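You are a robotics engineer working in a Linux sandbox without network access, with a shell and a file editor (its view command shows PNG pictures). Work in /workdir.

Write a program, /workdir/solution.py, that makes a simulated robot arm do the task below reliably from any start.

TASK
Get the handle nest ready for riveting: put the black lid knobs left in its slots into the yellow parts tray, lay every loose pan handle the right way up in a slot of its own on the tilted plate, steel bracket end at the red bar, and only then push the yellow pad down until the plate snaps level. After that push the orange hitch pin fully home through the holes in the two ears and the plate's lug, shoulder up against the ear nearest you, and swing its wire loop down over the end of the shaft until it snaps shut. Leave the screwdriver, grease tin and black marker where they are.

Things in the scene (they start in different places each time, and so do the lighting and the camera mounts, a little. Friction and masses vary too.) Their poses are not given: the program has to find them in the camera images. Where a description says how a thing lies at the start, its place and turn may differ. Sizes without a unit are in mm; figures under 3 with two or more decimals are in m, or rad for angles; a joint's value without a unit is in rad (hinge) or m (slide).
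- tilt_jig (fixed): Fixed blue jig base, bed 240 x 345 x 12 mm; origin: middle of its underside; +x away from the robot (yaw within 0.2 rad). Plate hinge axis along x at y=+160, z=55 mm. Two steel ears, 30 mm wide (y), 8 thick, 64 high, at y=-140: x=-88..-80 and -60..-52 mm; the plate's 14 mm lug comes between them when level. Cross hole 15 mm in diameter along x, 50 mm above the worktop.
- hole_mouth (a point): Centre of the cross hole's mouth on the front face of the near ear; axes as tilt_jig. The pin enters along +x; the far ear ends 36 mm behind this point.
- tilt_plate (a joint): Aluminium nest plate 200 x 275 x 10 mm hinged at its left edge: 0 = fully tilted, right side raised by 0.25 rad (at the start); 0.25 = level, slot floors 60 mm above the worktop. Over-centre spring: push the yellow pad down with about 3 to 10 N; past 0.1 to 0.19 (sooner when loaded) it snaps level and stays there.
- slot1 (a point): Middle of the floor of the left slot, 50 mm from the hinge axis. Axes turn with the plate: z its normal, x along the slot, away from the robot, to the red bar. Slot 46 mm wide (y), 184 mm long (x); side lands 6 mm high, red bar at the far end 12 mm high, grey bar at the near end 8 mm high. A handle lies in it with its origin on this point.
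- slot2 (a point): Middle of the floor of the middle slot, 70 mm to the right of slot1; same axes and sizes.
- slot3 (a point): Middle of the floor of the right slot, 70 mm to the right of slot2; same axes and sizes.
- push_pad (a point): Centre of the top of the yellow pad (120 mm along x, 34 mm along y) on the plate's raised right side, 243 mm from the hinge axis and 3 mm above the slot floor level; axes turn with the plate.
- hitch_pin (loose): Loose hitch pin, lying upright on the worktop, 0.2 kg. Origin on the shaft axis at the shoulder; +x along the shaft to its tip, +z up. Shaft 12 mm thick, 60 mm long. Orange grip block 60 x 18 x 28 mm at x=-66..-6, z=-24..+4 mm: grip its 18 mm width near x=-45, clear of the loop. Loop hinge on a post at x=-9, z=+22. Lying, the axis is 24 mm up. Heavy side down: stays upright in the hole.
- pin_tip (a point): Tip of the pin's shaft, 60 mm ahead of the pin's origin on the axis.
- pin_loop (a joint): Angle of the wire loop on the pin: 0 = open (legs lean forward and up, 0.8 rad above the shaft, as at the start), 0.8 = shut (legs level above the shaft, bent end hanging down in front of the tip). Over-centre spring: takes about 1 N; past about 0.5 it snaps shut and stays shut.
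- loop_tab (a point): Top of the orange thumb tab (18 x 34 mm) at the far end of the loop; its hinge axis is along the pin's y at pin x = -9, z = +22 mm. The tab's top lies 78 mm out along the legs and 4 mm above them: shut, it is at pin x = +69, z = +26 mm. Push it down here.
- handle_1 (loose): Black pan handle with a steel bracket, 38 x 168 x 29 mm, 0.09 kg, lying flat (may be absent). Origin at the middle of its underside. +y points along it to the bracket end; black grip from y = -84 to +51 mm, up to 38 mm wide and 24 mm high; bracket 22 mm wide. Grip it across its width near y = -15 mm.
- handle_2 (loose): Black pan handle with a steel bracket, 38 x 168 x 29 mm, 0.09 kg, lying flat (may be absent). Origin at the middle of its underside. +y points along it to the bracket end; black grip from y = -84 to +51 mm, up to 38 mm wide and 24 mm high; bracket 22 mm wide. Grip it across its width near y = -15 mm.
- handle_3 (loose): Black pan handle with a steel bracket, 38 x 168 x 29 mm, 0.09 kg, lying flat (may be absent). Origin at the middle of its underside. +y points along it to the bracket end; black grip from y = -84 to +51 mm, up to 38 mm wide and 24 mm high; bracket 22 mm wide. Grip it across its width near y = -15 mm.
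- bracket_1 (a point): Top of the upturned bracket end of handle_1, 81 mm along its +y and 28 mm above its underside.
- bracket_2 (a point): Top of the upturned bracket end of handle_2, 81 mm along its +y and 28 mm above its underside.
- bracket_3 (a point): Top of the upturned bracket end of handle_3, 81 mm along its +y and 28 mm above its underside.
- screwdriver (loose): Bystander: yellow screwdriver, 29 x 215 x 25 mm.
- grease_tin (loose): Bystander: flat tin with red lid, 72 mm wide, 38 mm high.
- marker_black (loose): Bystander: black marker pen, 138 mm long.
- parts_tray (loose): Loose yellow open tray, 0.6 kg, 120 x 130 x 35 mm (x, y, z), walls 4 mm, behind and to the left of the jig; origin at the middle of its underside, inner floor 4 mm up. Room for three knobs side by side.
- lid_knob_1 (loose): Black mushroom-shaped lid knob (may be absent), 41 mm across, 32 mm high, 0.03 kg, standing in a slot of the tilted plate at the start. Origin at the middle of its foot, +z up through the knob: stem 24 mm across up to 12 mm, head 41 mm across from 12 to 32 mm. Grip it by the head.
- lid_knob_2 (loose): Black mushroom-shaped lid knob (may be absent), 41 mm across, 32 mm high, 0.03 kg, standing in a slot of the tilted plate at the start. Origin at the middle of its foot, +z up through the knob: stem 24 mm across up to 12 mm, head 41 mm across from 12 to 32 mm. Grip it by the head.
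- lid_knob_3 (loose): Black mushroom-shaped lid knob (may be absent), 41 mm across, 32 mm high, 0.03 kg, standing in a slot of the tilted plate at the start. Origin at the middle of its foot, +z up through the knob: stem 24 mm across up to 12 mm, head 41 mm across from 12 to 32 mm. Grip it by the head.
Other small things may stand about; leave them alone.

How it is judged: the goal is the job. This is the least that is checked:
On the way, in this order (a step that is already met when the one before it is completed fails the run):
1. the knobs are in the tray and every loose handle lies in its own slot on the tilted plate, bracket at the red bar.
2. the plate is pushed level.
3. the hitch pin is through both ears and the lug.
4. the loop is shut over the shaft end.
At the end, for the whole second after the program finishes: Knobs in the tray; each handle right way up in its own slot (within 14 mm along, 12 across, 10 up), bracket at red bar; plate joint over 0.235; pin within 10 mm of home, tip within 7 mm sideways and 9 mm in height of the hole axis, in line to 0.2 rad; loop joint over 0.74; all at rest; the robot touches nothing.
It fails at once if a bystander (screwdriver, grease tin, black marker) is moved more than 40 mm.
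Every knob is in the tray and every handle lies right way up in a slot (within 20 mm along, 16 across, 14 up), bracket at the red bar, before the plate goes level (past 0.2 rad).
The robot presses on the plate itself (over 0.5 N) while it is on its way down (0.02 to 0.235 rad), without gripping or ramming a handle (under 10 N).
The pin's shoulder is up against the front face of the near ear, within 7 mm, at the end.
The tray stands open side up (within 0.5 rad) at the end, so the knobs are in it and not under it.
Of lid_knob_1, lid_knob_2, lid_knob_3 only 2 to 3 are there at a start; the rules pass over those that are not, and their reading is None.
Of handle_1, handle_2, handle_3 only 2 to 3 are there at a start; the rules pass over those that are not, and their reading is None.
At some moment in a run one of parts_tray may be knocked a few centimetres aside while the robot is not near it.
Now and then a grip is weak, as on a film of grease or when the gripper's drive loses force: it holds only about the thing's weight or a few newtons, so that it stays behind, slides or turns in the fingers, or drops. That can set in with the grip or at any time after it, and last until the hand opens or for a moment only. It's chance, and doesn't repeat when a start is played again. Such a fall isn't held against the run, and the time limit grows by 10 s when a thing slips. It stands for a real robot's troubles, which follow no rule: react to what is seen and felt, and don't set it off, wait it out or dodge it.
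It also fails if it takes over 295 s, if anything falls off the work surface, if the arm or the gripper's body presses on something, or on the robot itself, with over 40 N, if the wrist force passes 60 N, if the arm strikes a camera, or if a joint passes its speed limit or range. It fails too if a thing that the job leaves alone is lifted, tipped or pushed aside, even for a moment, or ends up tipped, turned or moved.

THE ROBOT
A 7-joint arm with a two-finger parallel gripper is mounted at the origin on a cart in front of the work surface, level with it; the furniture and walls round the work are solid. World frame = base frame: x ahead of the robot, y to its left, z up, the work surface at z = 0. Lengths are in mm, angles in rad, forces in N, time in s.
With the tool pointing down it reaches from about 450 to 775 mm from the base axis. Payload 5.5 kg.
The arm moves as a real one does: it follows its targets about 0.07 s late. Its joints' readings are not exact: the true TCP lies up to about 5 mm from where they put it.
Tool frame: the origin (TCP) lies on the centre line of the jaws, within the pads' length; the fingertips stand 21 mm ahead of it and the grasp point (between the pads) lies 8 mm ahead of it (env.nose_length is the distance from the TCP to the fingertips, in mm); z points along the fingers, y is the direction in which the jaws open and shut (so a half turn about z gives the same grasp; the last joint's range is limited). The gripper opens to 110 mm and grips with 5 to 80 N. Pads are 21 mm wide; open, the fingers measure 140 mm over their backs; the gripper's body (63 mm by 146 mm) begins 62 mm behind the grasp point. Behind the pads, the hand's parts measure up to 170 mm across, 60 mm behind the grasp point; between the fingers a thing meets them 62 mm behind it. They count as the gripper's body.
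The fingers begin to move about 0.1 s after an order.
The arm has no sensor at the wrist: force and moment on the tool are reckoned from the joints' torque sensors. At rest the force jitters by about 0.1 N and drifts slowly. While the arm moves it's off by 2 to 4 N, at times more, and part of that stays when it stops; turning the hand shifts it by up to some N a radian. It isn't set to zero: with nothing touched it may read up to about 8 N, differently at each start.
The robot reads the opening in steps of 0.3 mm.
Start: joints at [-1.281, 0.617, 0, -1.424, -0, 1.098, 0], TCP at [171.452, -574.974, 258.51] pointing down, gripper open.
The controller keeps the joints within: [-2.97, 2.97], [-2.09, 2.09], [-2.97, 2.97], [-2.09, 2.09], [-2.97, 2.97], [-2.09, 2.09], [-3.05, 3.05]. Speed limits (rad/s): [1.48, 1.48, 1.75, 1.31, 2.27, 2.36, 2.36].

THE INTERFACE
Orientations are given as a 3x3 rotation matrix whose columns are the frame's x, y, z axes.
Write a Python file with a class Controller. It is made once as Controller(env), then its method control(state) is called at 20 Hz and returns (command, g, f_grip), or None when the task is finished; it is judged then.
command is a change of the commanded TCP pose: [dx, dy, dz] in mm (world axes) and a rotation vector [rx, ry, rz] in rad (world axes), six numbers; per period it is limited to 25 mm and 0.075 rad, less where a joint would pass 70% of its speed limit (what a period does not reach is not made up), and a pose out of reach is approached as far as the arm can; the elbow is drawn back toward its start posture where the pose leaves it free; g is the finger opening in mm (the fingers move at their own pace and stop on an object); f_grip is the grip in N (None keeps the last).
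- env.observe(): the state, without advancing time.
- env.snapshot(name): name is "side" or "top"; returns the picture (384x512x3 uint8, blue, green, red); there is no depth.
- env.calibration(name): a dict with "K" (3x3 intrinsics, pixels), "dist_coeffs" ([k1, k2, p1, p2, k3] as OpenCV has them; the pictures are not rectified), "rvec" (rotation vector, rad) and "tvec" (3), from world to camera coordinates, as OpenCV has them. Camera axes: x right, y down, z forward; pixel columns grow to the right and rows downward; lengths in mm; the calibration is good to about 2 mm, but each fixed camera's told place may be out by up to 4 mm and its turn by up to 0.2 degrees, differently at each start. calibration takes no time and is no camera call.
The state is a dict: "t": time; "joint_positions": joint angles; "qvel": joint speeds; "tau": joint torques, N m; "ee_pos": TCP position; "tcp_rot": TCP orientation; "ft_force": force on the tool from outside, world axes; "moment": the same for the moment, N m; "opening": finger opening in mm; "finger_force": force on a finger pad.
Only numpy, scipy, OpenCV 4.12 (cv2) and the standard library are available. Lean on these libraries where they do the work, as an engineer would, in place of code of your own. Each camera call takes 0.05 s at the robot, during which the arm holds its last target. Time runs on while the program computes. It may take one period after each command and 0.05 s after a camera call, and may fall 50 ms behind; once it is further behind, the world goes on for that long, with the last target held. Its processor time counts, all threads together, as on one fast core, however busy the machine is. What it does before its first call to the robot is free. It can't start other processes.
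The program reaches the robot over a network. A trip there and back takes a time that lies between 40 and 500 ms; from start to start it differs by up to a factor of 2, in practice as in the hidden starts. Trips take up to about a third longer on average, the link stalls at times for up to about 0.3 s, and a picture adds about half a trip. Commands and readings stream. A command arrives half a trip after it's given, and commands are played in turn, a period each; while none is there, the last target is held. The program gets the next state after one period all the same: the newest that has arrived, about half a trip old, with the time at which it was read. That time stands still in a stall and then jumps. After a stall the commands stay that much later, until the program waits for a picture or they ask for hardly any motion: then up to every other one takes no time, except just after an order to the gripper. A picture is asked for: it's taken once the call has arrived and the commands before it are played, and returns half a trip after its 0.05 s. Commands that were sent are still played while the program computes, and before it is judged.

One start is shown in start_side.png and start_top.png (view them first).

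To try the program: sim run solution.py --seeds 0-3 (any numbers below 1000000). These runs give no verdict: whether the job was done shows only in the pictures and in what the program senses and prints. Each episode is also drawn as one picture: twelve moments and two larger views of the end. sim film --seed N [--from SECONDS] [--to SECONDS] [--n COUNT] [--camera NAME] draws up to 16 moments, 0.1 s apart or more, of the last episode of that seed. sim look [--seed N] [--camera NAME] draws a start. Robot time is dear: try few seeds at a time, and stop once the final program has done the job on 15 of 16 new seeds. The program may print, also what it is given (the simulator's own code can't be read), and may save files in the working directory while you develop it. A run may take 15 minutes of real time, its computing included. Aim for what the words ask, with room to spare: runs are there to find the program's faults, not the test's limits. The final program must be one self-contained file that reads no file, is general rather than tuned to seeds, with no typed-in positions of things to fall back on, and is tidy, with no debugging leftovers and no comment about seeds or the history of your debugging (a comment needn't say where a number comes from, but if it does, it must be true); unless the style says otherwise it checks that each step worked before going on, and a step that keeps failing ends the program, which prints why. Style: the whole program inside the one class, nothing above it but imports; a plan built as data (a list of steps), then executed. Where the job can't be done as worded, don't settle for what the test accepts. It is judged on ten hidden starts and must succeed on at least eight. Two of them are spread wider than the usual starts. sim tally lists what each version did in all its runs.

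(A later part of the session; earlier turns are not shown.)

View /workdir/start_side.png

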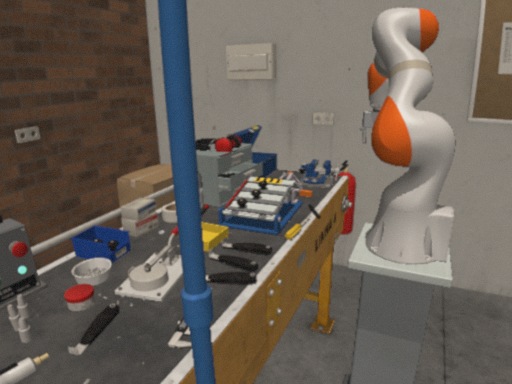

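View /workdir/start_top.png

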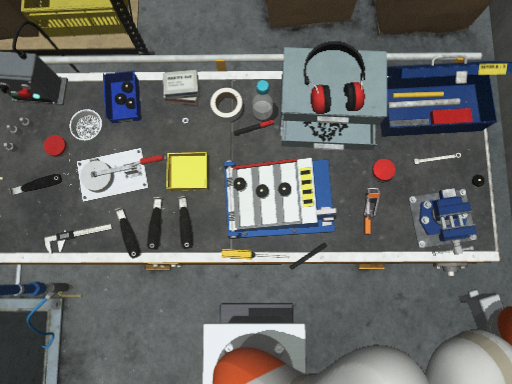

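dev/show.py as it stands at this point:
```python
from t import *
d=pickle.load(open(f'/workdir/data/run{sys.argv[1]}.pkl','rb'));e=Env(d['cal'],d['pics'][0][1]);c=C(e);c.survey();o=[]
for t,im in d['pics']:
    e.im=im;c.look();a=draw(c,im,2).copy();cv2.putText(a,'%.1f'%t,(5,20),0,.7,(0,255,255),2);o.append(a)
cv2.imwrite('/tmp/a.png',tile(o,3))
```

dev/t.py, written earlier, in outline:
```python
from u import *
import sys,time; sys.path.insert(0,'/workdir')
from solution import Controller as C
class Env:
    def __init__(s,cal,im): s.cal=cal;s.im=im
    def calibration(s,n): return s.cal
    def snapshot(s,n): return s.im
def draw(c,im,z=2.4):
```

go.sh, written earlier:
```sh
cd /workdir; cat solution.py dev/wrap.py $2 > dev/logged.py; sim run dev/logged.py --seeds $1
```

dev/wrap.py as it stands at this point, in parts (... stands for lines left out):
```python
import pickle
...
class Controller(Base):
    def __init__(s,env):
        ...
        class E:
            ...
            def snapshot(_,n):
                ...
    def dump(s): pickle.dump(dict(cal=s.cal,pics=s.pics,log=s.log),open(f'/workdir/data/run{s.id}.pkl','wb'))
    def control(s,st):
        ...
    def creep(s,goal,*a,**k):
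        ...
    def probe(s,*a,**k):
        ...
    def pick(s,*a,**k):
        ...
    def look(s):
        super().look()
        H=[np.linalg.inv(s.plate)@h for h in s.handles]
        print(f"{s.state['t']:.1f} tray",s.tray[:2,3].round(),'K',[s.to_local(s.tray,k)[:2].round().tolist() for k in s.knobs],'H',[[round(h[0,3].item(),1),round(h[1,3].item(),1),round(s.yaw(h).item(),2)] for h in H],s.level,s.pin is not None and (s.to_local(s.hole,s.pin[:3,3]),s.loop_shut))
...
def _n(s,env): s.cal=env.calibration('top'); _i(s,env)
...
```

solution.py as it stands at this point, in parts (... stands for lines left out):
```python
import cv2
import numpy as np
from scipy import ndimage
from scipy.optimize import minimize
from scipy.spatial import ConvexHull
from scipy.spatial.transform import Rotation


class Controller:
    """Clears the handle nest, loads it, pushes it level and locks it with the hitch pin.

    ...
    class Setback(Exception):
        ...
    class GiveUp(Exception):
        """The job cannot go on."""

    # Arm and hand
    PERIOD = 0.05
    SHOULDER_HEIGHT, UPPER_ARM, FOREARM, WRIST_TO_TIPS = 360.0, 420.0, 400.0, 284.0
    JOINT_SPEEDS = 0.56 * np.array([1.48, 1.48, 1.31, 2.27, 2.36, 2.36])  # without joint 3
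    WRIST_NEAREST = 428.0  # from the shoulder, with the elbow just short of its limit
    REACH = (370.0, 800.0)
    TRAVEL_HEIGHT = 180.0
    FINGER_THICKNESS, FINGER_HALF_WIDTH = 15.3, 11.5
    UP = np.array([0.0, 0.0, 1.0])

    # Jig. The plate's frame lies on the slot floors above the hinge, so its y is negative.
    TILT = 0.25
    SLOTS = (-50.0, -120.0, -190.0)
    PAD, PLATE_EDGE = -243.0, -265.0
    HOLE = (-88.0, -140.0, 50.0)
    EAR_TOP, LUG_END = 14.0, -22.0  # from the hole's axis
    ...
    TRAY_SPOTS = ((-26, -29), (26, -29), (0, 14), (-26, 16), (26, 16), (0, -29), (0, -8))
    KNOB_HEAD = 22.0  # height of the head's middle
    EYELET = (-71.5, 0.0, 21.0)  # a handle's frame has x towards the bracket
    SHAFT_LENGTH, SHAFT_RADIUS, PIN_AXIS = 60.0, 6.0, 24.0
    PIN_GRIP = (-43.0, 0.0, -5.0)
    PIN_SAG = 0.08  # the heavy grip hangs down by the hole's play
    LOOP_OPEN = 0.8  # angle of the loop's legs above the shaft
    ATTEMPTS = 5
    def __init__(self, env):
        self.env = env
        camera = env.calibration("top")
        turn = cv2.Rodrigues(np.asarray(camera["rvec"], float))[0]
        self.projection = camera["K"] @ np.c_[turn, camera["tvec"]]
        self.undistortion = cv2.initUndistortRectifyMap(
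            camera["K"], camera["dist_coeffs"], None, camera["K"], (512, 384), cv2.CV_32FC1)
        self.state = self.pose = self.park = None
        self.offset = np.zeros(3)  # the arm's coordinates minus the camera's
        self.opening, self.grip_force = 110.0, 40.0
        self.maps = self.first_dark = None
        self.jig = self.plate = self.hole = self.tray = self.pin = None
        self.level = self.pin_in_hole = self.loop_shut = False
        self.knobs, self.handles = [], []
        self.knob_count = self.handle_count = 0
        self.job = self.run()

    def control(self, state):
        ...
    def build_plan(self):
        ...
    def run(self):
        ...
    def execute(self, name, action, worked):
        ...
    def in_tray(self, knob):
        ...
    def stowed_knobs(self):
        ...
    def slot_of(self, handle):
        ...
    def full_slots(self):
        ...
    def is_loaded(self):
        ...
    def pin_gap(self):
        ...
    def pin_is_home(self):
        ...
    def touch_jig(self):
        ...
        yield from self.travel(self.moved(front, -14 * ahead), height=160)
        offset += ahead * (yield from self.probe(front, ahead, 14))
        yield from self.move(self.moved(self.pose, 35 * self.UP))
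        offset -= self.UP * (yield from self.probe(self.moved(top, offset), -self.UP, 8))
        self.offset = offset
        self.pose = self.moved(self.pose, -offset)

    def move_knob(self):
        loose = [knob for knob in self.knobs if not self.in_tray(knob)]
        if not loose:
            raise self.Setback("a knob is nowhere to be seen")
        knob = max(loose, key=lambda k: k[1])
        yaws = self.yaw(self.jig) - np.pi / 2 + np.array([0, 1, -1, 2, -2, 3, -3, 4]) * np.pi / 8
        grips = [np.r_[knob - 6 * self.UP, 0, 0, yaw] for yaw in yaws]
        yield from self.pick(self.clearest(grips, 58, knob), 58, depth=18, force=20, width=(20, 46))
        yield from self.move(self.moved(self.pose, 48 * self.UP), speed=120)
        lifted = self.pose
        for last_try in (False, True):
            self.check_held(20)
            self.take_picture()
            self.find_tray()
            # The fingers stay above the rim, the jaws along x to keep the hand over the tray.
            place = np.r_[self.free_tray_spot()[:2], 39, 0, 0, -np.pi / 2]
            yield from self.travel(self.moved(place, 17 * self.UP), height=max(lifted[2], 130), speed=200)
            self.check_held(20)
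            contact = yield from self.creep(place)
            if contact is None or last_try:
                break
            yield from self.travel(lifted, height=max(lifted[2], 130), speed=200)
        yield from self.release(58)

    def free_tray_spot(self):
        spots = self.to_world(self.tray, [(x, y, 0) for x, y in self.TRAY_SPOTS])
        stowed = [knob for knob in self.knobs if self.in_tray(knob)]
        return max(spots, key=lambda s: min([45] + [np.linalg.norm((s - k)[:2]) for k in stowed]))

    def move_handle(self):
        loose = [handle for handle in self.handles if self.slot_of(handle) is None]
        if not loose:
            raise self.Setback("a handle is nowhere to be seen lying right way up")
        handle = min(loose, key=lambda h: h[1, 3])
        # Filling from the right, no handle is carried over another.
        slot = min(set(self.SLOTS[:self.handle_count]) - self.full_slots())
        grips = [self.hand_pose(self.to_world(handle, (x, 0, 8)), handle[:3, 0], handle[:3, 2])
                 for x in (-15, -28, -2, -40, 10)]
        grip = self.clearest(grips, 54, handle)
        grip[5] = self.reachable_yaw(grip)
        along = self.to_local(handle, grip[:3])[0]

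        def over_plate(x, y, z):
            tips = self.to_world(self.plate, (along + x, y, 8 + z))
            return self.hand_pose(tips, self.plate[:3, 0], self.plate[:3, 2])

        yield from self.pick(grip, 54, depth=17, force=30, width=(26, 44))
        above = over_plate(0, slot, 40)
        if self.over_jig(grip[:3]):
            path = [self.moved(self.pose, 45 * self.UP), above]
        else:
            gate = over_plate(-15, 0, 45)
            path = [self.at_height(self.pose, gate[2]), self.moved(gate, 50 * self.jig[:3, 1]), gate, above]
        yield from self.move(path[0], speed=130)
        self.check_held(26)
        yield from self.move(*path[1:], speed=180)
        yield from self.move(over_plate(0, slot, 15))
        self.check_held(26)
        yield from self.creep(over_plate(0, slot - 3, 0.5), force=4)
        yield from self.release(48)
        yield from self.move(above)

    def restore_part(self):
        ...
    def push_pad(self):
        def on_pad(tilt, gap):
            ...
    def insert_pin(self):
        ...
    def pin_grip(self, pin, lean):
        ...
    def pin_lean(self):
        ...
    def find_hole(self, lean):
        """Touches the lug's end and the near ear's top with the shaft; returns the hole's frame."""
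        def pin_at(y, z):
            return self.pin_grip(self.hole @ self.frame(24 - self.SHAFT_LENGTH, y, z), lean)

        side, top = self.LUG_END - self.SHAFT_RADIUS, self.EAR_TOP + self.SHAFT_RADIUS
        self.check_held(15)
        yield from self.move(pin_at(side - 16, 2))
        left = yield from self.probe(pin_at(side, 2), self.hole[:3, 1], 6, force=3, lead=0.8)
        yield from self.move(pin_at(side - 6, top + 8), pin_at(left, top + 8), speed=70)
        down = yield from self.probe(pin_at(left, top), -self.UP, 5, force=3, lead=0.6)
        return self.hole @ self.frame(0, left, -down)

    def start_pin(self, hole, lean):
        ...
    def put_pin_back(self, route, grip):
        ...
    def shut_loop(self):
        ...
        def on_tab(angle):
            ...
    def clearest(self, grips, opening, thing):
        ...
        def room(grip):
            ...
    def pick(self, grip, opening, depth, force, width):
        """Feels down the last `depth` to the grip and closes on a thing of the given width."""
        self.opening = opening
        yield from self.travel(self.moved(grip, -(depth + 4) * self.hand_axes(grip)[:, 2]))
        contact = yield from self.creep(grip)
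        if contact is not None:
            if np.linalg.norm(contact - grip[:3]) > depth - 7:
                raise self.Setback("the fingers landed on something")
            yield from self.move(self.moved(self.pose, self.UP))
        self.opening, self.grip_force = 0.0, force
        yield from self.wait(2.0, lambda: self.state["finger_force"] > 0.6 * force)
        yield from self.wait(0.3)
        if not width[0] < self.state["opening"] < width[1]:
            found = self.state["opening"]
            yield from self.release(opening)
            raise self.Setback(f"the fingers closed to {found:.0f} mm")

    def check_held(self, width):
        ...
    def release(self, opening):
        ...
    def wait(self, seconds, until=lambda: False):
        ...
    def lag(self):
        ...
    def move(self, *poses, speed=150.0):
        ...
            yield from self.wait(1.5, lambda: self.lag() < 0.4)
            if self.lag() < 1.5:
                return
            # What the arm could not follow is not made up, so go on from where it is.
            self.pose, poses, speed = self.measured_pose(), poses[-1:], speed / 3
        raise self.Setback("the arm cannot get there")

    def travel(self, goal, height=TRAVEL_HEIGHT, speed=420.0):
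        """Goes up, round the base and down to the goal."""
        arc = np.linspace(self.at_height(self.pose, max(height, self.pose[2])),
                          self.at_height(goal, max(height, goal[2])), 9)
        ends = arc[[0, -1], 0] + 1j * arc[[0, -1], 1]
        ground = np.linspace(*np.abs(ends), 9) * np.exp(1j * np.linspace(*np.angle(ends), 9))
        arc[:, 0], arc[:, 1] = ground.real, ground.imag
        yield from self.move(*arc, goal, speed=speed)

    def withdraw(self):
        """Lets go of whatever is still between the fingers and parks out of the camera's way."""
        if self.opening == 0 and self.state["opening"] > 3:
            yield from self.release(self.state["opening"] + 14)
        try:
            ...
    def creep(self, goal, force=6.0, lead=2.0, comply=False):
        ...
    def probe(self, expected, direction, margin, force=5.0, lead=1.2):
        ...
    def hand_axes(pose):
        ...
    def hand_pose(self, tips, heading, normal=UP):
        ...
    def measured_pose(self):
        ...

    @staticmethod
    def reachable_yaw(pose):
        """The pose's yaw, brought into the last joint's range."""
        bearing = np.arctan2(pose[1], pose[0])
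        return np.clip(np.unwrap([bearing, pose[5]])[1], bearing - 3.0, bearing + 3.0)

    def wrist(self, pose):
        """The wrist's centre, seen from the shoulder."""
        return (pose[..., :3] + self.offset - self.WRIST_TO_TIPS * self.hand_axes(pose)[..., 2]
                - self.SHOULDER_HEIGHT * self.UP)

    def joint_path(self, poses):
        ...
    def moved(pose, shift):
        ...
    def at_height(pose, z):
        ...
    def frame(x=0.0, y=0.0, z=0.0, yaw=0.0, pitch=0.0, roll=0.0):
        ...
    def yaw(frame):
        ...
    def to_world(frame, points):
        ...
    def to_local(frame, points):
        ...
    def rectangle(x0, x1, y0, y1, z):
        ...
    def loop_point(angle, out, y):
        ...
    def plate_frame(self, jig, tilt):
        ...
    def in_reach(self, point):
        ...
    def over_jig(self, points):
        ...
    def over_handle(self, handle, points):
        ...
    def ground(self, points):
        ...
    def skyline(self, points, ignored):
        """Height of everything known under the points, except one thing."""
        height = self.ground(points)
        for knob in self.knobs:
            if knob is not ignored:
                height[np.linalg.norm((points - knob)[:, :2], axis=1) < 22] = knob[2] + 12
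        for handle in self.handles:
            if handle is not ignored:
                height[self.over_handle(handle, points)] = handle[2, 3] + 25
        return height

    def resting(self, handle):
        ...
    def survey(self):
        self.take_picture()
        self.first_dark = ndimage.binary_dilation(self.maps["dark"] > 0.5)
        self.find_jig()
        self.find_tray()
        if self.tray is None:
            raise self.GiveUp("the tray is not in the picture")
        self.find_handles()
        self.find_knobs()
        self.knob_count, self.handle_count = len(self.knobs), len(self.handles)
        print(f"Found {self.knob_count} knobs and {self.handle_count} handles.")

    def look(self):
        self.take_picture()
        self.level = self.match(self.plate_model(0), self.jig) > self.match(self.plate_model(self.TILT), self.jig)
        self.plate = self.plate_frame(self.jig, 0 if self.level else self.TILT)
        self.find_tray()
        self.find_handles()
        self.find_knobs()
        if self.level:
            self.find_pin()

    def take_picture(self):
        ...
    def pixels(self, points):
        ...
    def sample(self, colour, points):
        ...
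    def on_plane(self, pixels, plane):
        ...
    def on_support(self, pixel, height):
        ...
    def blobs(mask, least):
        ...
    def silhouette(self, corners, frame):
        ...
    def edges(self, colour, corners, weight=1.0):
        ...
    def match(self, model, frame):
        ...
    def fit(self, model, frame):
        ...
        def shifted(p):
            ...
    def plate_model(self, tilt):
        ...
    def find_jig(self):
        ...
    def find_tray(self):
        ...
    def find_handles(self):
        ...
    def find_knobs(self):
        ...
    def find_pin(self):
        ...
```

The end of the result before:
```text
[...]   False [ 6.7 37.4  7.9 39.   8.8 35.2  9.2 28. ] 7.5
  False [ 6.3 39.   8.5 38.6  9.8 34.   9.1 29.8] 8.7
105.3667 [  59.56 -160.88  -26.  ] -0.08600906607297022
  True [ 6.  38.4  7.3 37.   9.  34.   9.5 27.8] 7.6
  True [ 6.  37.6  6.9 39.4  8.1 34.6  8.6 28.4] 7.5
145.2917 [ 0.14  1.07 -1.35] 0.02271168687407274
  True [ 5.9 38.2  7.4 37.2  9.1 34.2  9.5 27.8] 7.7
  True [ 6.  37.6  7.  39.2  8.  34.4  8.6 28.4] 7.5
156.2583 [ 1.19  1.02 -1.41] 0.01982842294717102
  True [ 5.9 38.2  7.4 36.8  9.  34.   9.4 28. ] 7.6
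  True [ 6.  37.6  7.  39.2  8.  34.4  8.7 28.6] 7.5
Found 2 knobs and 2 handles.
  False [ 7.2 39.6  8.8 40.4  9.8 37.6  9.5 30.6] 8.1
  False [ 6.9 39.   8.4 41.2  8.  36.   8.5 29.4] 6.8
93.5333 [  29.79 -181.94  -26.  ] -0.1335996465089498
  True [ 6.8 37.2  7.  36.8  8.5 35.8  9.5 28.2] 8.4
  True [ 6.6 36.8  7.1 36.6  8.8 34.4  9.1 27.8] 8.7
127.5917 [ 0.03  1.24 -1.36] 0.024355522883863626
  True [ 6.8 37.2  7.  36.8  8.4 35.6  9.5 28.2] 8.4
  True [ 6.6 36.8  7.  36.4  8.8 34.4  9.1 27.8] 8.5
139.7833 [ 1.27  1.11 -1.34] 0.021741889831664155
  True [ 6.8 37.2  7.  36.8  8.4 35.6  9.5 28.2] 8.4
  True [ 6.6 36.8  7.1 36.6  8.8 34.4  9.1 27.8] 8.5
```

```bash
cd /workdir; time bash dev/go.sh 2-5
```

```text
seed 2: stopped at 132.55 s: the program stopped with an error, or used up its computing time (132.55 s, 1.1 s of it while the program computed)
  peaks (forces smoothed over 0.04 s; joint_speed as a share of its limit): {'wrist_N': 18.95, 'joint_speed': 0.56}
  printed:
    Traceback (most recent call last):
      File "/workdir/dev/logged.py", line 849, in control
        try: r=super().control(st)
               ~~~~~~~~~~~~~~~^^^^
      File "/workdir/dev/logged.py", line 73, in control
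        pose = next(self.job, None)
      File "/workdir/dev/logged.py", line 102, in run
        yield from self.execute(*step)
      File "/workdir/dev/logged.py", line 118, in execute
        yield from action()
      File "/workdir/dev/logged.py", line 260, in insert_pin
        beside = self.pin_grip(hole @ self.frame(-self.SHAFT_LENGTH - 10, -60, 4), lean)
                               ^^^^
    UnboundLocalError: cannot access local variable 'hole' where it is not associated with a value
    id 22277
    Found 3 knobs and 2 handles.
      2.7+3.3 creep [ 554. -188.  107.] [ -1.64 -17.09   0.02] F [ 0.18 -6.57  1.85]
      probe -3.17
      8.5+2.6 creep [462. -26.  79.] [-19.51   1.85  -0.03] F [-7.78 -0.28  6.53]
      probe -5.60
      12.9+2.5 creep [451.   1.  84.] [ 0.03 -0.03  7.1 ] F [-2.37  0.09 15.11]
      probe 0.90
    18.4 tray [648. 239.] K [[-73.0, -273.0], [-91.0, -204.0], [-9.0, -341.0]] H [[-119.6, 219.0, -0.13], [-131.3, 296.9, 0.14]] False False
      26.8 grip 38.2 2.2
    36.9 tray [648. 239.] K [[-73.0, -273.0], [-26.0, -33.0], [-9.0, -341.0]] H [[-119.7, 219.0, -0.13], [-131.5, 296.9, 0.14]] False False
      43.8 grip 38.2 20.0
      47.4+1.0 creep [655. 189.  39.] [ 0.11  0.04 13.  ] F [ 0.56  0.6  12.82]
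      53.1+0.9 creep [655. 189.  39.] [ 0.03  0.01 13.12] F [-0.61  0.24 10.41]
    58.0 tray [684. 215.] K [[-0.0, -27.0], [-31.0, -28.0], [-45.0, -321.0]] H [[-119.7, 219.1, -0.13], [-131.5, 296.9, 0.14]] False False
      65.0 grip 38.2 20.0
    75.9 tray [684. 215.] K [[27.0, 17.0], [1.0, -27.0], [-31.0, -28.0]] H [[-119.7, 219.0, -0.13], [-131.5, 296.9, 0.15]] False False
      84.3 grip 35.1 30.0
    95.2 tray [684. 215.] K [[27.0, 17.0], [1.0, -26.0], [-31.0, -28.0]] H [[2.9, -109.7, 0.03], [-131.4, 296.9, 0.14]] False False
      103.3 grip 35.4 30.0
    114.3 tray [684. 215.] K [[27.0, 17.0], [1.0, -26.0], [-31.0, -28.0]] H [[3.2, -39.6, 0.04], [2.9, -109.7, 0.03]] False False
      116.9+4.8 creep [ 546. -171.   68.] None F [-3.8  -0.7   7.84]
    124.0 tray [684. 215.] K [[27.0, 16.0], [1.0, -27.0], [-31.0, -28.0]] H [[3.2, -110.1, 0.04], [2.6, -40.4, 0.04]] True (array([  74.64, -187.69,  -26.  ]), False)
      126.3+5.3 creep [ 466. -402.    6.] None F [ 1.71 -0.34  3.21]
      132.5 grip 17.7 79.9
seed 3: stopped at 134.62 s: the program stopped with an error, or used up its computing time (134.62 s, 0.97 s of it while the program computed)
  peaks (forces smoothed over 0.04 s; joint_speed as a share of its limit): {'wrist_N': 16.56, 'joint_speed': 0.56}
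  printed:
    Traceback (most recent call last):
      File "/workdir/dev/logged.py", line 849, in control
        try: r=super().control(st)
               ~~~~~~~~~~~~~~~^^^^
      File "/workdir/dev/logged.py", line 73, in control
        pose = next(self.job, None)
      File "/workdir/dev/logged.py", line 102, in run
        yield from self.execute(*step)
      File "/workdir/dev/logged.py", line 118, in execute
        yield from action()
      File "/workdir/dev/logged.py", line 260, in insert_pin
        beside = self.pin_grip(hole @ self.frame(-self.SHAFT_LENGTH - 10, -60, 4), lean)
                               ^^^^
    UnboundLocalError: cannot access local variable 'hole' where it is not associated with a value
    id 20366
    Found 2 knobs and 3 handles.
      2.7+4.4 creep [ 571. -199.  107.] [  0.39 -13.16   0.04] F [ 1.19 -9.63 -0.24]
      probe 0.84
      9.6+3.5 creep [459. -50.  79.] [-16.42  -0.49  -0.03] F [-8.21 -0.19  6.32]
      probe -2.43
      15.2+2.7 creep [448. -20.  84.] [ 0.04 -0.04  7.39] F [-1.62  1.05 14.57]
      probe 0.61
    20.8 tray [671. 204.] K [[-119.0, -325.0], [-77.0, -188.0]] H [[-112.3, 128.0, 0.32], [-94.0, 253.6, 0.18], [-103.3, 355.4, 0.07]] False False
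      28.3 grip 37.1 20.0
    38.2 tray [629. 201.] K [[-20.0, -32.0], [-77.0, -319.0]] H [[-112.3, 128.0, 0.32], [-94.1, 253.6, 0.18], [-103.3, 355.4, 0.07]] False False
      45.2 grip 38.2 20.0
    56.1 tray [629. 201.] K [[-20.0, -32.0], [27.0, -36.0]] H [[-112.3, 127.9, 0.32], [-94.0, 253.6, 0.18], [-103.3, 355.4, 0.07]] False False
      64.2 grip 35.1 30.0
    75.3 tray [629. 201.] K [[27.0, -36.0], [-20.0, -32.0]] H [[-94.1, 253.6, 0.18], [-103.4, 355.4, 0.07], [3.0, -180.4, 0.02]] False False
      83.6 grip 35.4 29.9
    95.4 tray [629. 201.] K [[-20.0, -32.0], [27.0, -36.0]] H [[-103.4, 355.3, 0.07], [3.6, -114.7, 0.0], [3.0, -180.4, 0.03]] False False
      104.2 grip 35.4 29.9
    116.1 tray [629. 200.] K [[27.0, -36.0], [-20.0, -32.0]] H [[3.5, -114.7, 0.0], [3.0, -180.3, 0.03], [4.1, -44.9, -0.01]] False False
      118.9+5.2 creep [ 560. -183.   68.] None F [-2.48 -1.64  5.96]
    126.4 tray [629. 200.] K [[27.0, -36.0], [-20.0, -32.0]] H [[3.7, -115.1, 0.03], [3.8, -46.5, -0.04], [2.9, -181.1, 0.03]] True (array([ -20.27, -191.14,  -26.  ]), False)
      134.5 grip 17.7 80.0
seed 4: stopped at 129.73 s: the program stopped with an error, or used up its computing time (129.73 s, 1.29 s of it while the program computed)
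  peaks (forces smoothed over 0.04 s; joint_speed as a share of its limit): {'wrist_N': 16.34, 'joint_speed': 0.56}
  printed:
    Traceback (most recent call last):
      File "/workdir/dev/logged.py", line 849, in control
        try: r=super().control(st)
               ~~~~~~~~~~~~~~~^^^^
      File "/workdir/dev/logged.py", line 73, in control
        pose = next(self.job, None)
      File "/workdir/dev/logged.py", line 102, in run
        yield from self.execute(*step)
      File "/workdir/dev/logged.py", line 118, in execute
        yield from action()
      File "/workdir/dev/logged.py", line 260, in insert_pin
        beside = self.pin_grip(hole @ self.frame(-self.SHAFT_LENGTH - 10, -60, 4), lean)
                               ^^^^
    UnboundLocalError: cannot access local variable 'hole' where it is not associated with a value
    id 44151
    Found 3 knobs and 2 handles.
      2.6+3.8 creep [ 560. -226.  107.] [ -1.65 -16.91   0.02] F [ 0.89 -8.13 -0.59]
      probe -2.99
      9.2+4.3 creep [468. -64.  79.] [-10.69   1.04  -0.04] F [-8.71  3.28  9.79]
      probe 3.25
      15.3+2.4 creep [466. -38.  84.] [ 0.04 -0.03  7.17] F [-2.7  -0.05 13.14]
      probe 0.83
    20.4 tray [673. 196.] K [[-43.0, -201.0], [-36.0, -336.0], [-98.0, -267.0]] H [[-181.9, 377.5, 0.01], [-130.6, 259.5, 0.11]] False False
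      27.6 grip 37.1 20.0
    37.1 tray [673. 196.] K [[-26.0, -33.0], [-36.0, -337.0], [-97.0, -267.0]] H [[-182.1, 377.5, 0.01], [-130.6, 259.4, 0.11]] False False
      44.1 grip 38.2 20.0
    54.4 tray [673. 196.] K [[-38.0, -336.0], [-26.0, -33.0], [26.0, -31.0]] H [[-182.0, 377.5, 0.01], [-130.6, 259.6, 0.11]] False False
      61.2 grip 38.2 20.0
    72.0 tray [673. 196.] K [[-25.0, -33.0], [26.0, -32.0], [2.0, 7.0]] H [[-182.0, 377.5, 0.01], [-130.7, 259.6, 0.11]] False False
      82.1 grip 35.1 30.0
    93.1 tray [673. 196.] K [[-26.0, -33.0], [26.0, -31.0], [2.0, 7.0]] H [[-181.9, 377.5, 0.01], [2.0, -110.6, 0.03]] False False
      101.9 grip 35.1 30.0
    113.6 tray [673. 196.] K [[-26.0, -33.0], [26.0, -32.0], [2.0, 7.0]] H [[1.8, -110.7, 0.03], [1.9, -40.9, 0.03]] False False
      116.1+3.3 creep [ 552. -209.   68.] None F [-2.57 -3.85  6.07]
    121.6 tray [673. 196.] K [[-26.0, -33.0], [26.0, -32.0], [2.0, 7.0]] H [[1.8, -41.2, 0.03], [1.9, -111.2, 0.03]] True (array([113.25, -76.56, -26.  ]), False)
      129.7 grip 17.7 79.9
seed 5: stopped at 53.56 s: the force at the wrist passed 60 N (53.56 s, 0.48 s of it while the program computed)
  peaks (forces smoothed over 0.04 s; joint_speed as a share of its limit): {'wrist_N': 87.28, 'joint_speed': 0.56}
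  printed:
    id 29976
    Found 3 knobs and 2 handles.
      2.6+3.8 creep [ 570. -237.  107.] [ -0.86 -16.92   0.03] F [ 0.68 -8.36 -1.86]
      probe -2.94
      9.0+3.6 creep [470. -80.  79.] [-15.06   0.77  -0.03] F [-9.44  1.01  7.62]
      probe -1.08
      14.4+2.6 creep [463. -53.  84.] [ 0.03 -0.02  7.18] F [-3.6  -0.42 14.95]
      probe 0.82
    19.8 tray [713. 158.] K [[-130.0, -255.0], [-179.0, -190.0], [-133.0, -322.0]] H [[-107.9, 257.6, -0.35], [-130.8, 373.1, 0.33]] False False
      27.1 grip 37.1 20.0
    37.2 tray [758. 146.] K [[-171.0, -252.0], [-172.0, -319.0], [-26.0, -32.0]] H [[-107.9, 257.5, -0.35], [-130.8, 373.0, 0.33]] False False
      44.1 grip 38.2 20.0
seed 2 drawn, picture: /workdir/pics/film_20_2.png
seed 3 drawn, picture: /workdir/pics/film_20_3.png
seed 4 drawn, picture: /workdir/pics/film_20_4.png
seed 5 drawn, picture: /workdir/pics/film_20_5.png
4 run

real	5m18.404s
user	0m0.062s
sys	0m0.010s
```

```bash
cd /workdir/dev; python3 show.py 22277; cd ..; sim film --seed 5 --from 46 --to 53.6 --n 12 --camera side
```

View /tmp/a.png

View /workdir/pics/film_20_5.png

```text
Found 3 knobs and 2 handles.
picture: /workdir/pics/part_0_5.png
```

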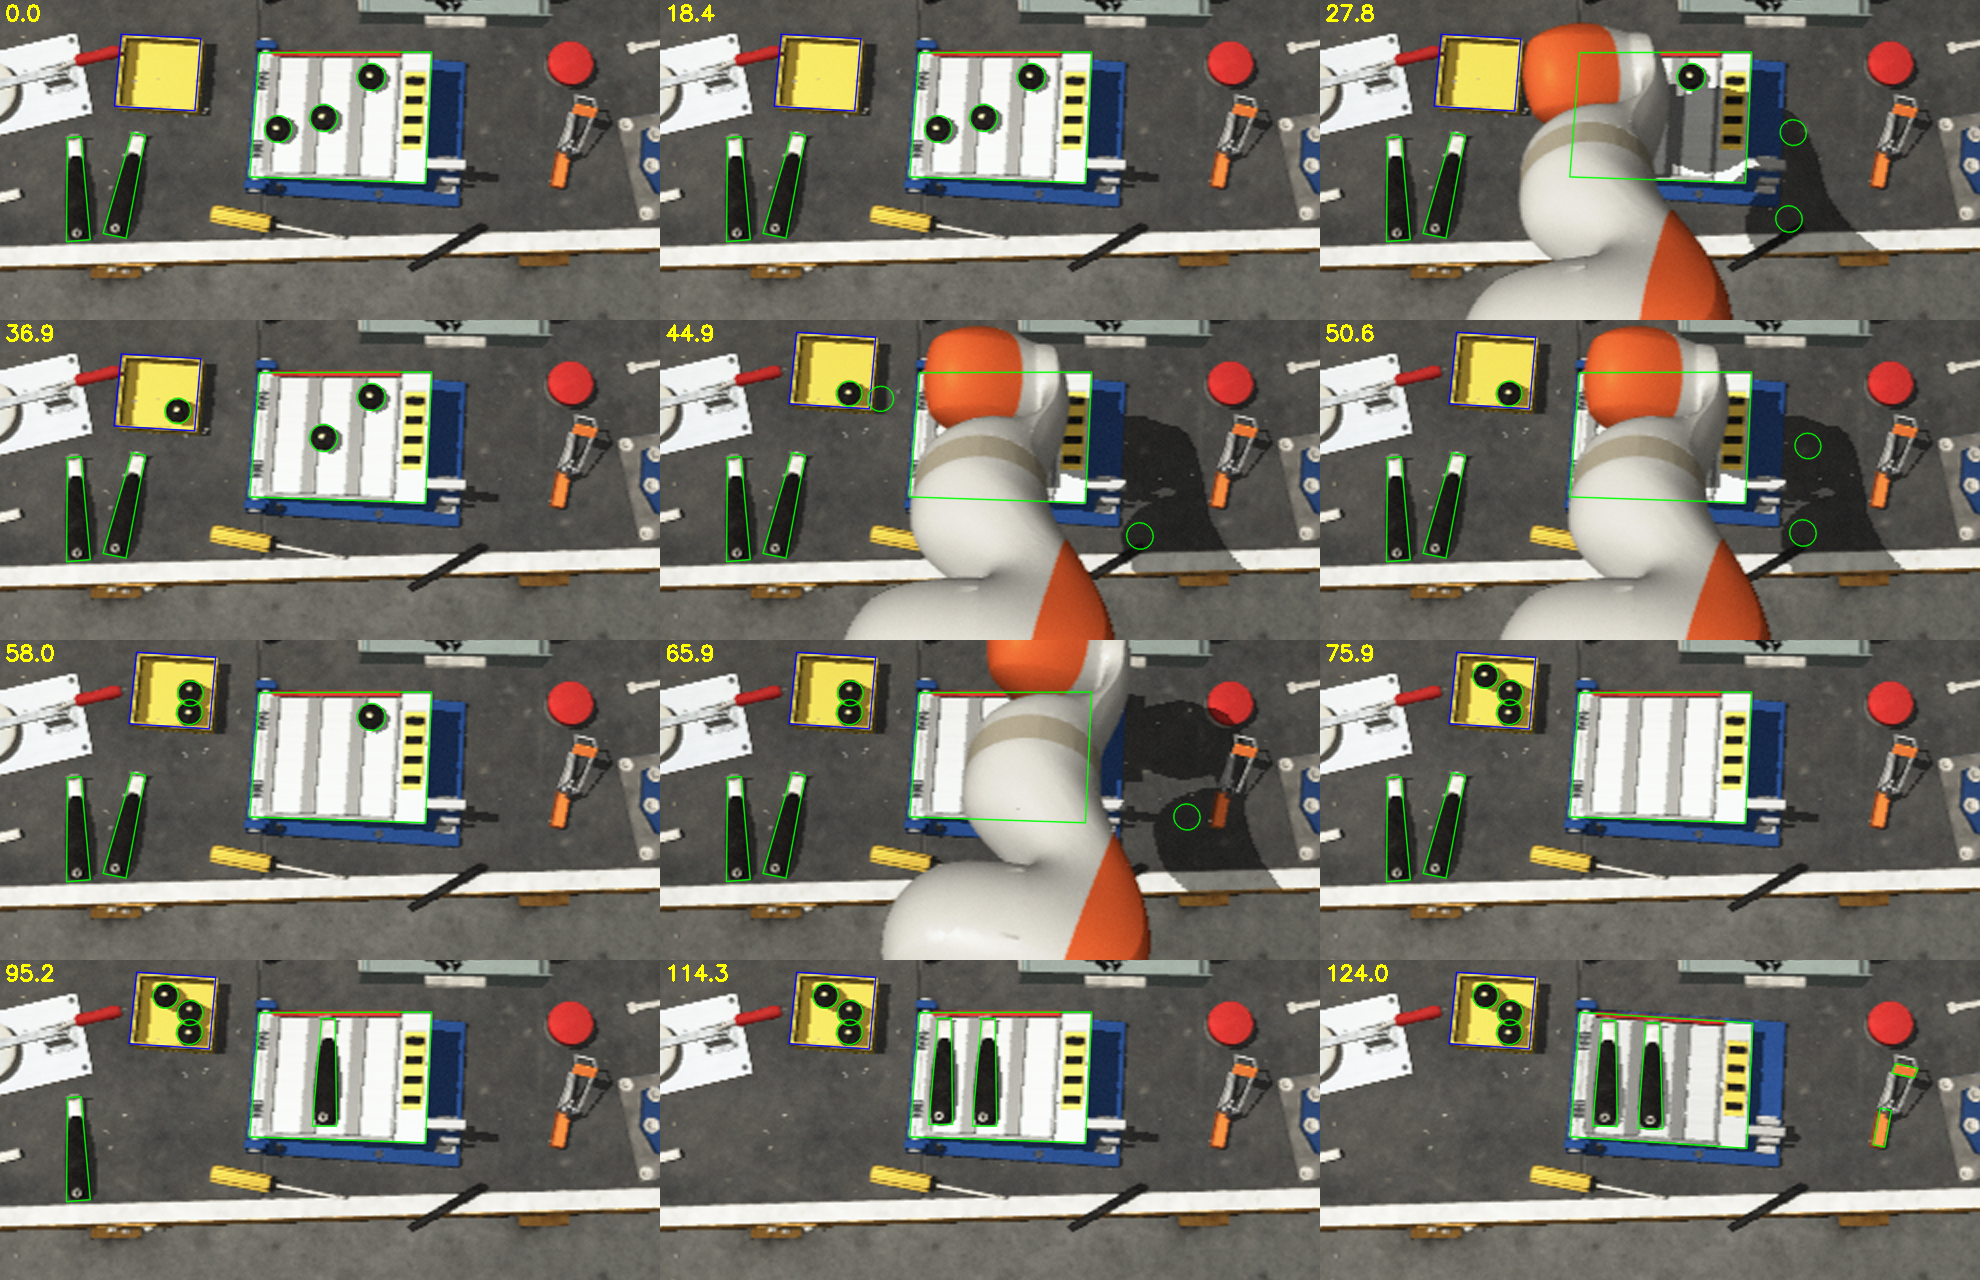

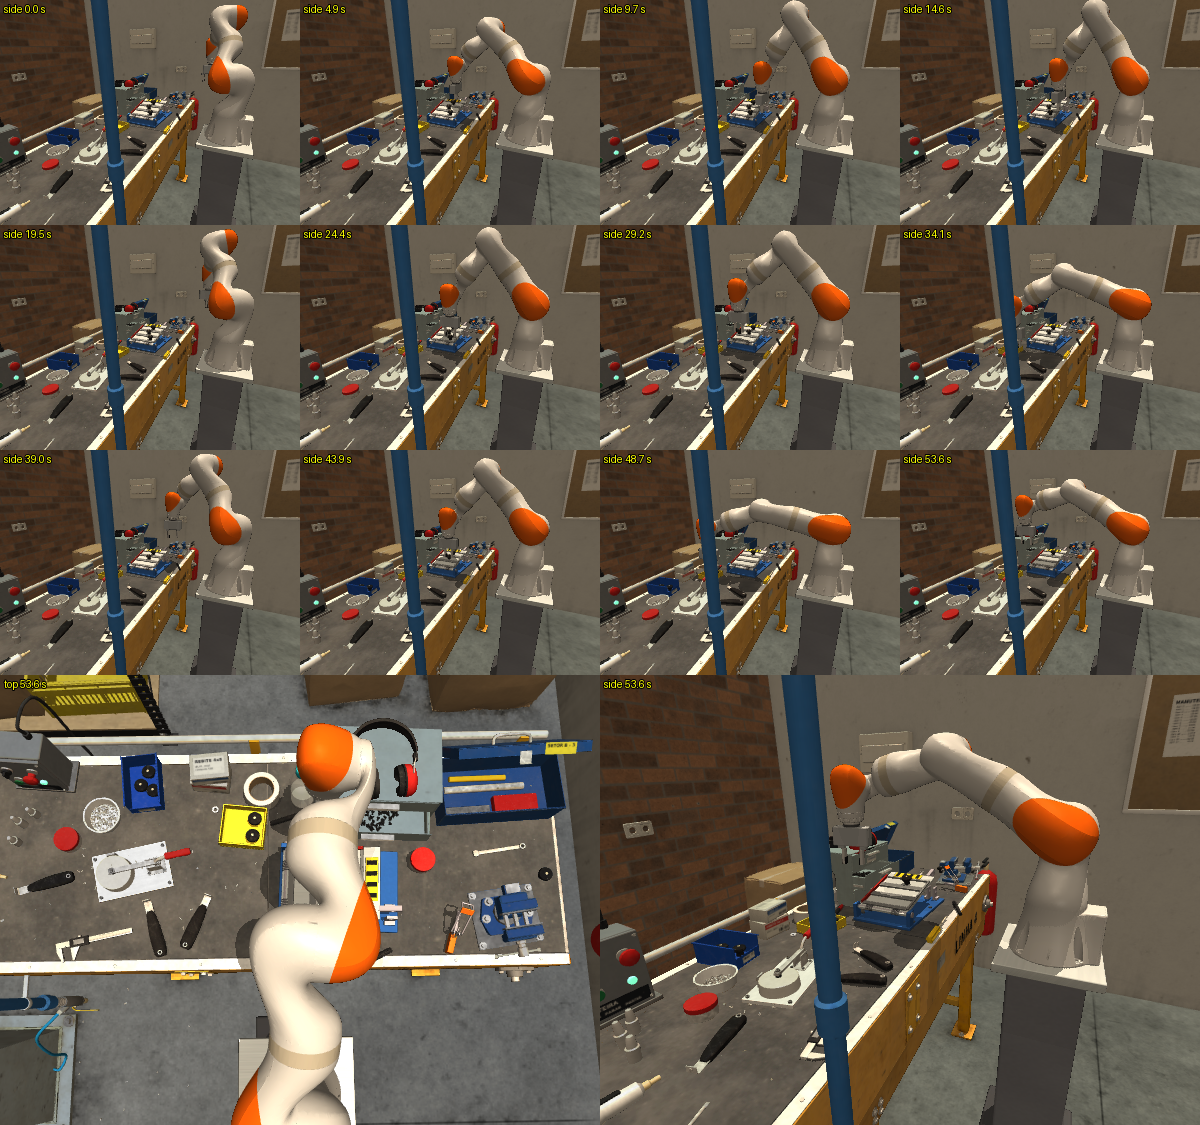

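```bash
cd /workdir; cat > dev/ed.py <<'E'
s=open('/workdir/solution.py').read()
def rep(a,b):
    global s
    assert s.count(a)==1,(s.count(a),a); s=s.replace(a,b)
def fn(name,text):
    global s
    import re
    a=s.index(f'    def {name}('); m=re.search(r'\n\n    (def |@|# ---)',s[a:]); b=a+m.start()+1 if m else len(s)
    s=s[:a]+text+s[b:]
def save(): open('/workdir/solution.py','w').write(s)
E
cd dev; python3 - <<'E'
from ed import *
rep('self.pin_grip(hole @ self.frame(-self.SHAFT_LENGTH - 10, -60','self.pin_grip(self.hole @ self.frame(-self.SHAFT_LENGTH - 10, -60')
fn('travel','''    def travel(self, goal, height=TRAVEL_HEIGHT, speed=420.0):
        """Goes up, straight across but not too near the base, and down to the goal."""
        line = np.linspace(self.at_height(self.pose, max(height, self.pose[2])),
                           self.at_height(goal, max(height, goal[2])), 13)
        radii = np.hypot(line[:, 0], line[:, 1])
        nearest = np.minimum(np.linspace(radii[0], radii[-1], len(line)), self.SWING_RADIUS)
        line[:, :2] *= np.maximum(nearest / radii, 1)[:, None]
        yield from self.move(*line, goal, speed=speed)
''')
rep('''    TRAVEL_HEIGHT = 180.0
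''','''    UPRIGHT_REACH = 765.0
    TRAVEL_HEIGHT, SWING_RADIUS = 180.0, 580.0
''')
rep('REACH = (370.0, 800.0)','REACH = (370.0, 830.0)')
fn('move_knob','''    def move_knob(self):
        loose = [knob for knob in self.knobs if not self.in_tray(knob)]
        if not loose:
            raise self.Setback("a knob is nowhere to be seen")
        yaws = self.yaw(self.jig) - np.pi / 2 + np.array([0, 1, -1, 2, -2, 3, 5, 4]) * np.pi / 8
        _, grip, opening = self.clearest([
            (knob, self.reaching_out(np.r_[knob - 6 * self.UP, 0, 0, yaw]), opening)
            for knob in sorted(loose, key=lambda k: -k[1]) for opening in (58, 49) for yaw in yaws])
        spot = self.free_tray_spot()
        yield from self.pick(grip, opening, depth=22, force=20, width=(20, 48))
        yield from self.move(self.moved(self.pose, 48 * self.UP), speed=120)
        lifted = self.pose
        for last_try in (False, True):
            self.check_held(20)
            self.take_picture()
            self.find_tray()
            # The fingers stay above the rim, the jaws along x to keep the hand over the tray.
            place = self.reaching_out(np.r_[self.to_world(self.tray, (*spot, 39)), 0, 0, -np.pi / 2])
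            yield from self.travel(self.moved(place, 17 * self.UP), height=max(lifted[2], 130), speed=200)
            self.check_held(20)
            contact = yield from self.creep(place)
            if contact is None or last_try:
                break
            yield from self.travel(self.at_height(lifted, self.TRAVEL_HEIGHT), speed=200)
        yield from self.release(54)
''')
fn('free_tray_spot','''    def free_tray_spot(self):
        """The first spot clear of knobs, in the tray's frame so that it moves with the tray."""
        knobs = self.to_local(self.tray, np.array(self.knobs))[:, :2]
        return max(self.TRAY_SPOTS, key=lambda spot: min(45, np.linalg.norm(knobs - spot, axis=1).min()))
''')
rep('''        handle = min(loose, key=lambda h: h[1, 3])
''','''        loose = [handle for handle in loose if self.over_jig(handle[:3, 3])] or loose
''')
rep('''        grips = [self.hand_pose(self.to_world(handle, (x, 0, 8)), handle[:3, 0], handle[:3, 2])
                 for x in (-15, -28, -2, -40, 10)]
        grip = self.clearest(grips, 54, handle)
''','''        handle, grip, opening = self.clearest([
            (handle, self.hand_pose(self.to_world(handle, (x, 0, 8)), handle[:3, 0], handle[:3, 2]), opening)
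            for x in (-15, -28, -2, -40, 10) for opening in (54, 45)
            for handle in sorted(loose, key=lambda h: h[1, 3])])
''')
rep('self.pick(grip, 54, depth=17','self.pick(grip, opening, depth=17')
fn('clearest','''    def clearest(self, grips):
        """Of (thing, pose, opening), the first that leaves the hand free, or else the least cramped."""
        body = np.mgrid[-34:35:17, -88:89:16, -72:-71].reshape(3, -1).T

        def overlap(grip):
            thing, pose, opening = grip
            tips = [(x, side * (opening / 2 + y), 0) for x in (-13, 0, 13) for side in (-1, 1)
                    for y in np.linspace(0, self.FINGER_THICKNESS + 2, 7)]
            points = pose[:3] + np.vstack([tips, body]) @ self.hand_axes(pose).T
            depths = np.clip(self.skyline(points, thing) - points[:, 2], 0, None)
            return depths[len(tips):].max(), depths.sum()

        best = min(grips, key=overlap)
        if overlap(best)[0] > 3:
            raise self.GiveUp("a part lies where the gripper has no room")
        return best
''')
rep('''        self.opening, self.grip_force = 0.0, force
        yield from self.wait(2.0, lambda: self.state["finger_force"] > 0.6 * force)
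        yield from self.wait(0.3)
        if not width[0] < self.state["opening"] < width[1]:
            found = self.state["opening"]
            yield from self.release(opening)
            raise self.Setback(f"the fingers closed to {found:.0f} mm")
''','''        for _ in range(2):
            yield from self.close(force)
            found, felt = self.state["opening"], self.state["finger_force"]
            if width[0] < found < width[1] and felt > force / 2:
                return
            yield from self.release(opening)
        raise self.Setback(f"the fingers closed to {found:.0f} mm with {felt:.0f} N")

    def close(self, force):
        """Shuts the fingers and returns once they have come to a stop."""
        before = self.state["opening"]
        self.opening, self.grip_force = 0.0, force
        yield from self.wait(1.5, lambda: self.state["opening"] < before - 1)
        while self.state["opening"] < before - 0.5:
            before = self.state["opening"]
            yield from self.wait(0.25)
''')
rep('''        yield from self.move(pin_at(side - 6, top + 8), pin_at(left, top + 8), speed=70)
        down = yield from self.probe(pin_at(left, top), -self.UP, 5, force=3, lead=0.6)
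''','''        yield from self.move(pin_at(side - 8, top + 16), pin_at(left, top + 16), speed=70)
        if (yield from self.creep(pin_at(left, top + 4), force=4)) is not None:
            raise self.Setback("the pin has turned in the fingers")
        down = yield from self.probe(pin_at(left, top), -self.UP, 4, force=3, lead=0.6)
''')
rep('''    def wrist(self''','''    def reaching_out(self, pose):
        """An upright pose, with the fingers pointed outwards as far as its distance needs."""
        radius = np.hypot(pose[0], pose[1])
        lean = np.clip((radius - self.UPRIGHT_REACH) / self.WRIST_TO_TIPS, 0, 0.3)
        dip = 40 * lean  # of the nearer finger
        return pose + (0, 0, dip, lean * pose[1] / radius, -lean * pose[0] / radius, 0)

    def wrist(self''')
rep('''        height = self.ground(points)
''','''        low = points * (1, 1, 0) + 20 * self.UP
        bystander = self.sample("yellow", low) | self.sample("red", low)
        height = np.maximum(self.ground(points), 38 * bystander)
''')
fn('find_knobs','''    def mask(self, frame, corners):
        """The pixels inside a convex outline."""
        outline = np.int32(self.pixels(self.to_world(frame, corners)).round())
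        return cv2.fillConvexPoly(np.zeros(self.maps["dark"].shape, np.uint8), outline, 1) > 0

    @staticmethod
    def discs(mask):
        """Covers a mask with knob-sized discs, the fullest first; yields the pixels of each."""
        pixels = np.argwhere(mask)[:, ::-1]
        for _ in range(8):
            counts = KDTree(pixels).query_ball_point(pixels, 6.5, return_length=True)
            if counts.max(initial=0) < 70:
                return
            inside = np.linalg.norm(pixels - pixels[np.argmax(counts)], axis=1) < 8
            yield pixels[inside]
            pixels = pixels[~inside]

    def find_knobs(self):
        """Black discs on the plate or in the tray; if one is missing, the blackest new one elsewhere."""
        dark = self.maps["dark"] > 0.5
        for highlight in self.blobs(ndimage.binary_fill_holes(dark) & ~dark, 1):
            dark[highlight[:, 1], highlight[:, 0]] = len(highlight) < 40
        for handle in self.handles:
            dark &= ~self.mask(handle, self.rectangle(-88, 60, -21, 21, 12))
        known = (self.mask(self.plate, self.rectangle(-104, 100, -228, 8, self.KNOB_HEAD))
                 | self.mask(self.tray, self.rectangle(-58, 58, -63, 63, 35)))
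        found = list(self.discs(dark & known))
        if len(found) < self.knob_count:
            strays = [disc for disc in self.discs(dark & ~known & self.changed())
                      if self.in_reach(self.on_plane(disc.mean(axis=0), np.eye(4)))]
            strays.sort(key=lambda disc: np.median(self.maps["value"][disc[:, 1], disc[:, 0]]))
            found += strays[:self.knob_count - len(found)]
        self.knobs = [self.on_support(disc.mean(axis=0), self.KNOB_HEAD)[0] for disc in found]

    def changed(self):
        """The pixels that have grown darker since the first picture."""
        return ndimage.binary_fill_holes(self.maps["value"] < 0.8 * self.first_value)
''')
rep('self.first_dark = ndimage.binary_dilation(self.maps["dark"] > 0.5)','self.first_value = self.maps["value"]')
rep('self.maps = self.first_dark','self.maps = self.first_value')
rep('import ConvexHull','import ConvexHull, KDTree')
rep('self.changed()','self.darkened()');rep('def changed','def darkened')
save()
E
python3 t.py | grep Found | tr '\n' ' '; cat > all.py <<'E'
from t import *
import glob,io,contextlib
for f in sorted(glob.glob('/workdir/data/run*.pkl')):
    d=pickle.load(open(f,'rb'));e=Env(d['cal'],d['pics'][0][1]);c=C(e)
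    with contextlib.redirect_stdout(io.StringIO()): c.survey()
    o=[];T=np.array([l[0]['t'] for l in d['log']])
    for t,im in d['pics']:
        if d['log'][np.searchsorted(T,t)][0]['ee_pos'][1]>-550: continue
        e.im=im;c.look();o.append(f"{c.stowed_knobs()}/{len(c.knobs)},{len(c.full_slots())}/{len(c.handles)}"+'L'*int(c.level)+'p'*(c.pin is not None)+'H'*int(c.pin_is_home())+'S'*c.loop_shut)
    print(f[17:],*o)
E
python3 all.py; sed -i 's/        super().look()/        super().look(); len(s.pics)%2 or s.dump()/' wrap.py; bash go.sh 5
```

```text
Found 2 knobs and 2 handles. Found 2 knobs and 2 handles. Found 2 knobs and 3 handles. Found 3 knobs and 2 handles. Found 3 knobs and 2 handles. Found 3 knobs and 2 handles. Found 3 knobs and 3 handles. Found 3 knobs and 2 handles. Found 2 knobs and 2 handles. Found 3 knobs and 2 handles. Found 2 knobs and 2 handles. Found 2 knobs and 3 handles. 20366.pkl 0/2,0/3 0/2,0/3 1/2,0/3 2/2,0/3 2/2,1/3 2/2,2/3 2/2,3/3 2/2,3/3Lp
22277.pkl 0/3,0/2 0/3,0/2 1/3,0/2 2/3,0/2 3/3,0/2 3/3,1/2 3/3,2/2 3/3,2/2Lp
38323.pkl 0/2,0/2 0/2,0/2 1/2,0/2 2/2,0/2 2/2,1/2 2/2,2/2 2/2,2/2Lp 2/2,2/2LpH 2/2,2/2LpH 2/2,2/2LpH 2/2,2/2LpH 2/2,2/2LpH
44151.pkl 0/3,0/2 0/3,0/2 1/3,0/2 2/3,0/2 3/3,0/2 3/3,1/2 3/3,2/2 3/3,2/2Lp
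7569.pkl 0/2,0/2 0/2,0/2 1/2,0/2 2/2,0/2 2/2,1/2 2/2,2/2 2/2,2/2Lp 2/2,2/2LpH 2/2,2/2LpH 2/2,2/2LpH 2/2,2/2LpH 2/2,2/2LpH
seed 5: ran (206.63 s, 1.97 s of it while the program computed)
  peaks (forces smoothed over 0.04 s; joint_speed as a share of its limit): {'wrist_N': 42.7, 'joint_speed': 0.56}
  printed:
    id 29976
    Found 3 knobs and 2 handles.
      2.5+3.7 creep [ 570. -237.  107.] [ -0.86 -16.97   0.03] F [ 1.16 -7.29 -0.77]
      probe -2.99
      8.7+3.7 creep [470. -80.  79.] [-15.04   0.76  -0.03] F [-9.7   0.36  8.28]
      probe -1.06
      14.2+2.5 creep [463. -53.  84.] [ 0.03 -0.02  7.24] F [-2.15 -1.26  9.61]
      probe 0.76
    19.6 tray [695. 162.] K [[-114.0, -325.0], [-112.0, -257.0], [-161.0, -192.0]] H [[-107.9, 257.6, -0.35], [-130.8, 373.0, 0.33]] False False
      27.2 grip 37.1 20.0
    37.9 tray [757. 146.] K [[-173.0, -318.0], [-171.0, -251.0], [-26.0, -33.0]] H [[-107.8, 257.5, -0.35], [-130.8, 373.0, 0.33]] False False
      45.6 grip 38.2 20.0
    56.4 tray [757. 147.] K [[-172.0, -319.0], [-26.0, -34.0], [26.0, -31.0]] H [[-107.9, 257.5, -0.35], [-130.8, 373.0, 0.33]] False False
      63.8 grip 38.2 20.0
    75.1 tray [758. 146.] K [[-26.0, -33.0], [2.0, 9.0], [26.0, -31.0]] H [[-107.9, 257.5, -0.35], [-130.9, 373.0, 0.33]] False False
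      83.5 grip 35.1 30.0
      88.4+3.0 creep [552. -92.  99.] [0.05 0.89 1.66] F [-1.82  5.88 10.77]
    95.2 tray [757. 146.] K [[26.0, -31.0], [2.0, 9.0], [-26.0, -33.0]] H [[-130.8, 373.0, 0.33], [0.6, -115.2, -0.02]] False False
      105.5 grip 35.1 30.0
    117.9 tray [757. 146.] K [[-26.0, -33.0], [2.0, 9.0], [26.0, -31.0]] H [[1.8, -44.6, 0.0], [0.6, -115.0, -0.01]] False False
      120.4+3.5 creep [ 561. -220.   68.] None F [-0.59 -3.97  8.24]
    126.0 tray [757. 147.] K [[2.0, 9.0], [-26.0, -34.0], [26.0, -31.0]] H [[1.0, -115.2, -0.0], [1.9, -46.4, -0.01]] True (array([ -21.68, -183.77,  -26.  ]), False)
      135.8 grip 17.7 79.8
      139.8+2.5 creep [ 390. -290.   34.] [-0.4  -5.96 -0.02] F [ 0.14 -4.46 -0.37]
      probe 0.02
      144.5+1.0 creep [ 391. -268.   56.] [-0.09  0.01  8.12] F [-2.58 -0.21  7.6 ]
      148.6+3.7 creep [ 398. -443.    6.] [-0.1  -0.    6.96] F [-5.82  3.5  23.67]
    154.7 tray [757. 147.] K [[-26.0, -34.0], [26.0, -31.0], [2.0, 9.0]] H [[1.9, -46.3, -0.01], [1.0, -115.2, -0.0]] True (array([ -24.34, -182.66,  -26.  ]), False)
    155 s, push the pin home: the pin has turned in the fingers.
      163.3 grip 17.7 80.0
      167.4+2.5 creep [ 390. -290.   34.] [-0.4  -5.69 -0.02] F [-1.56 -4.68 -1.25]
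      probe 0.30
      174.2+2.4 creep [ 391. -268.   48.] [-0.07  0.03  3.43] F [-0.19  0.06  3.81]
      probe 0.57
      186.8+4.8 creep [ 434. -270.   31.] [-2.86  0.26 -0.24] F [-14.3   -0.41   3.77]
    194.3 tray [757. 146.] K [[26.0, -31.0], [2.0, 9.0], [-26.0, -33.0]] H [[1.9, -46.1, -0.01], [1.0, -115.2, -0.0]] True (array([-0.24, -0.  , -1.39]), False)
    204.7 tray [757. 146.] K [[-26.0, -33.0], [26.0, -31.0], [2.0, 9.0]] H [[1.9, -46.4, -0.01], [1.0, -115.2, -0.0]] True (array([ 0.57, -0.46, -1.35]), True)
    Done.
seed 5 drawn, picture: /workdir/pics/film_21_5.png
1 run
```

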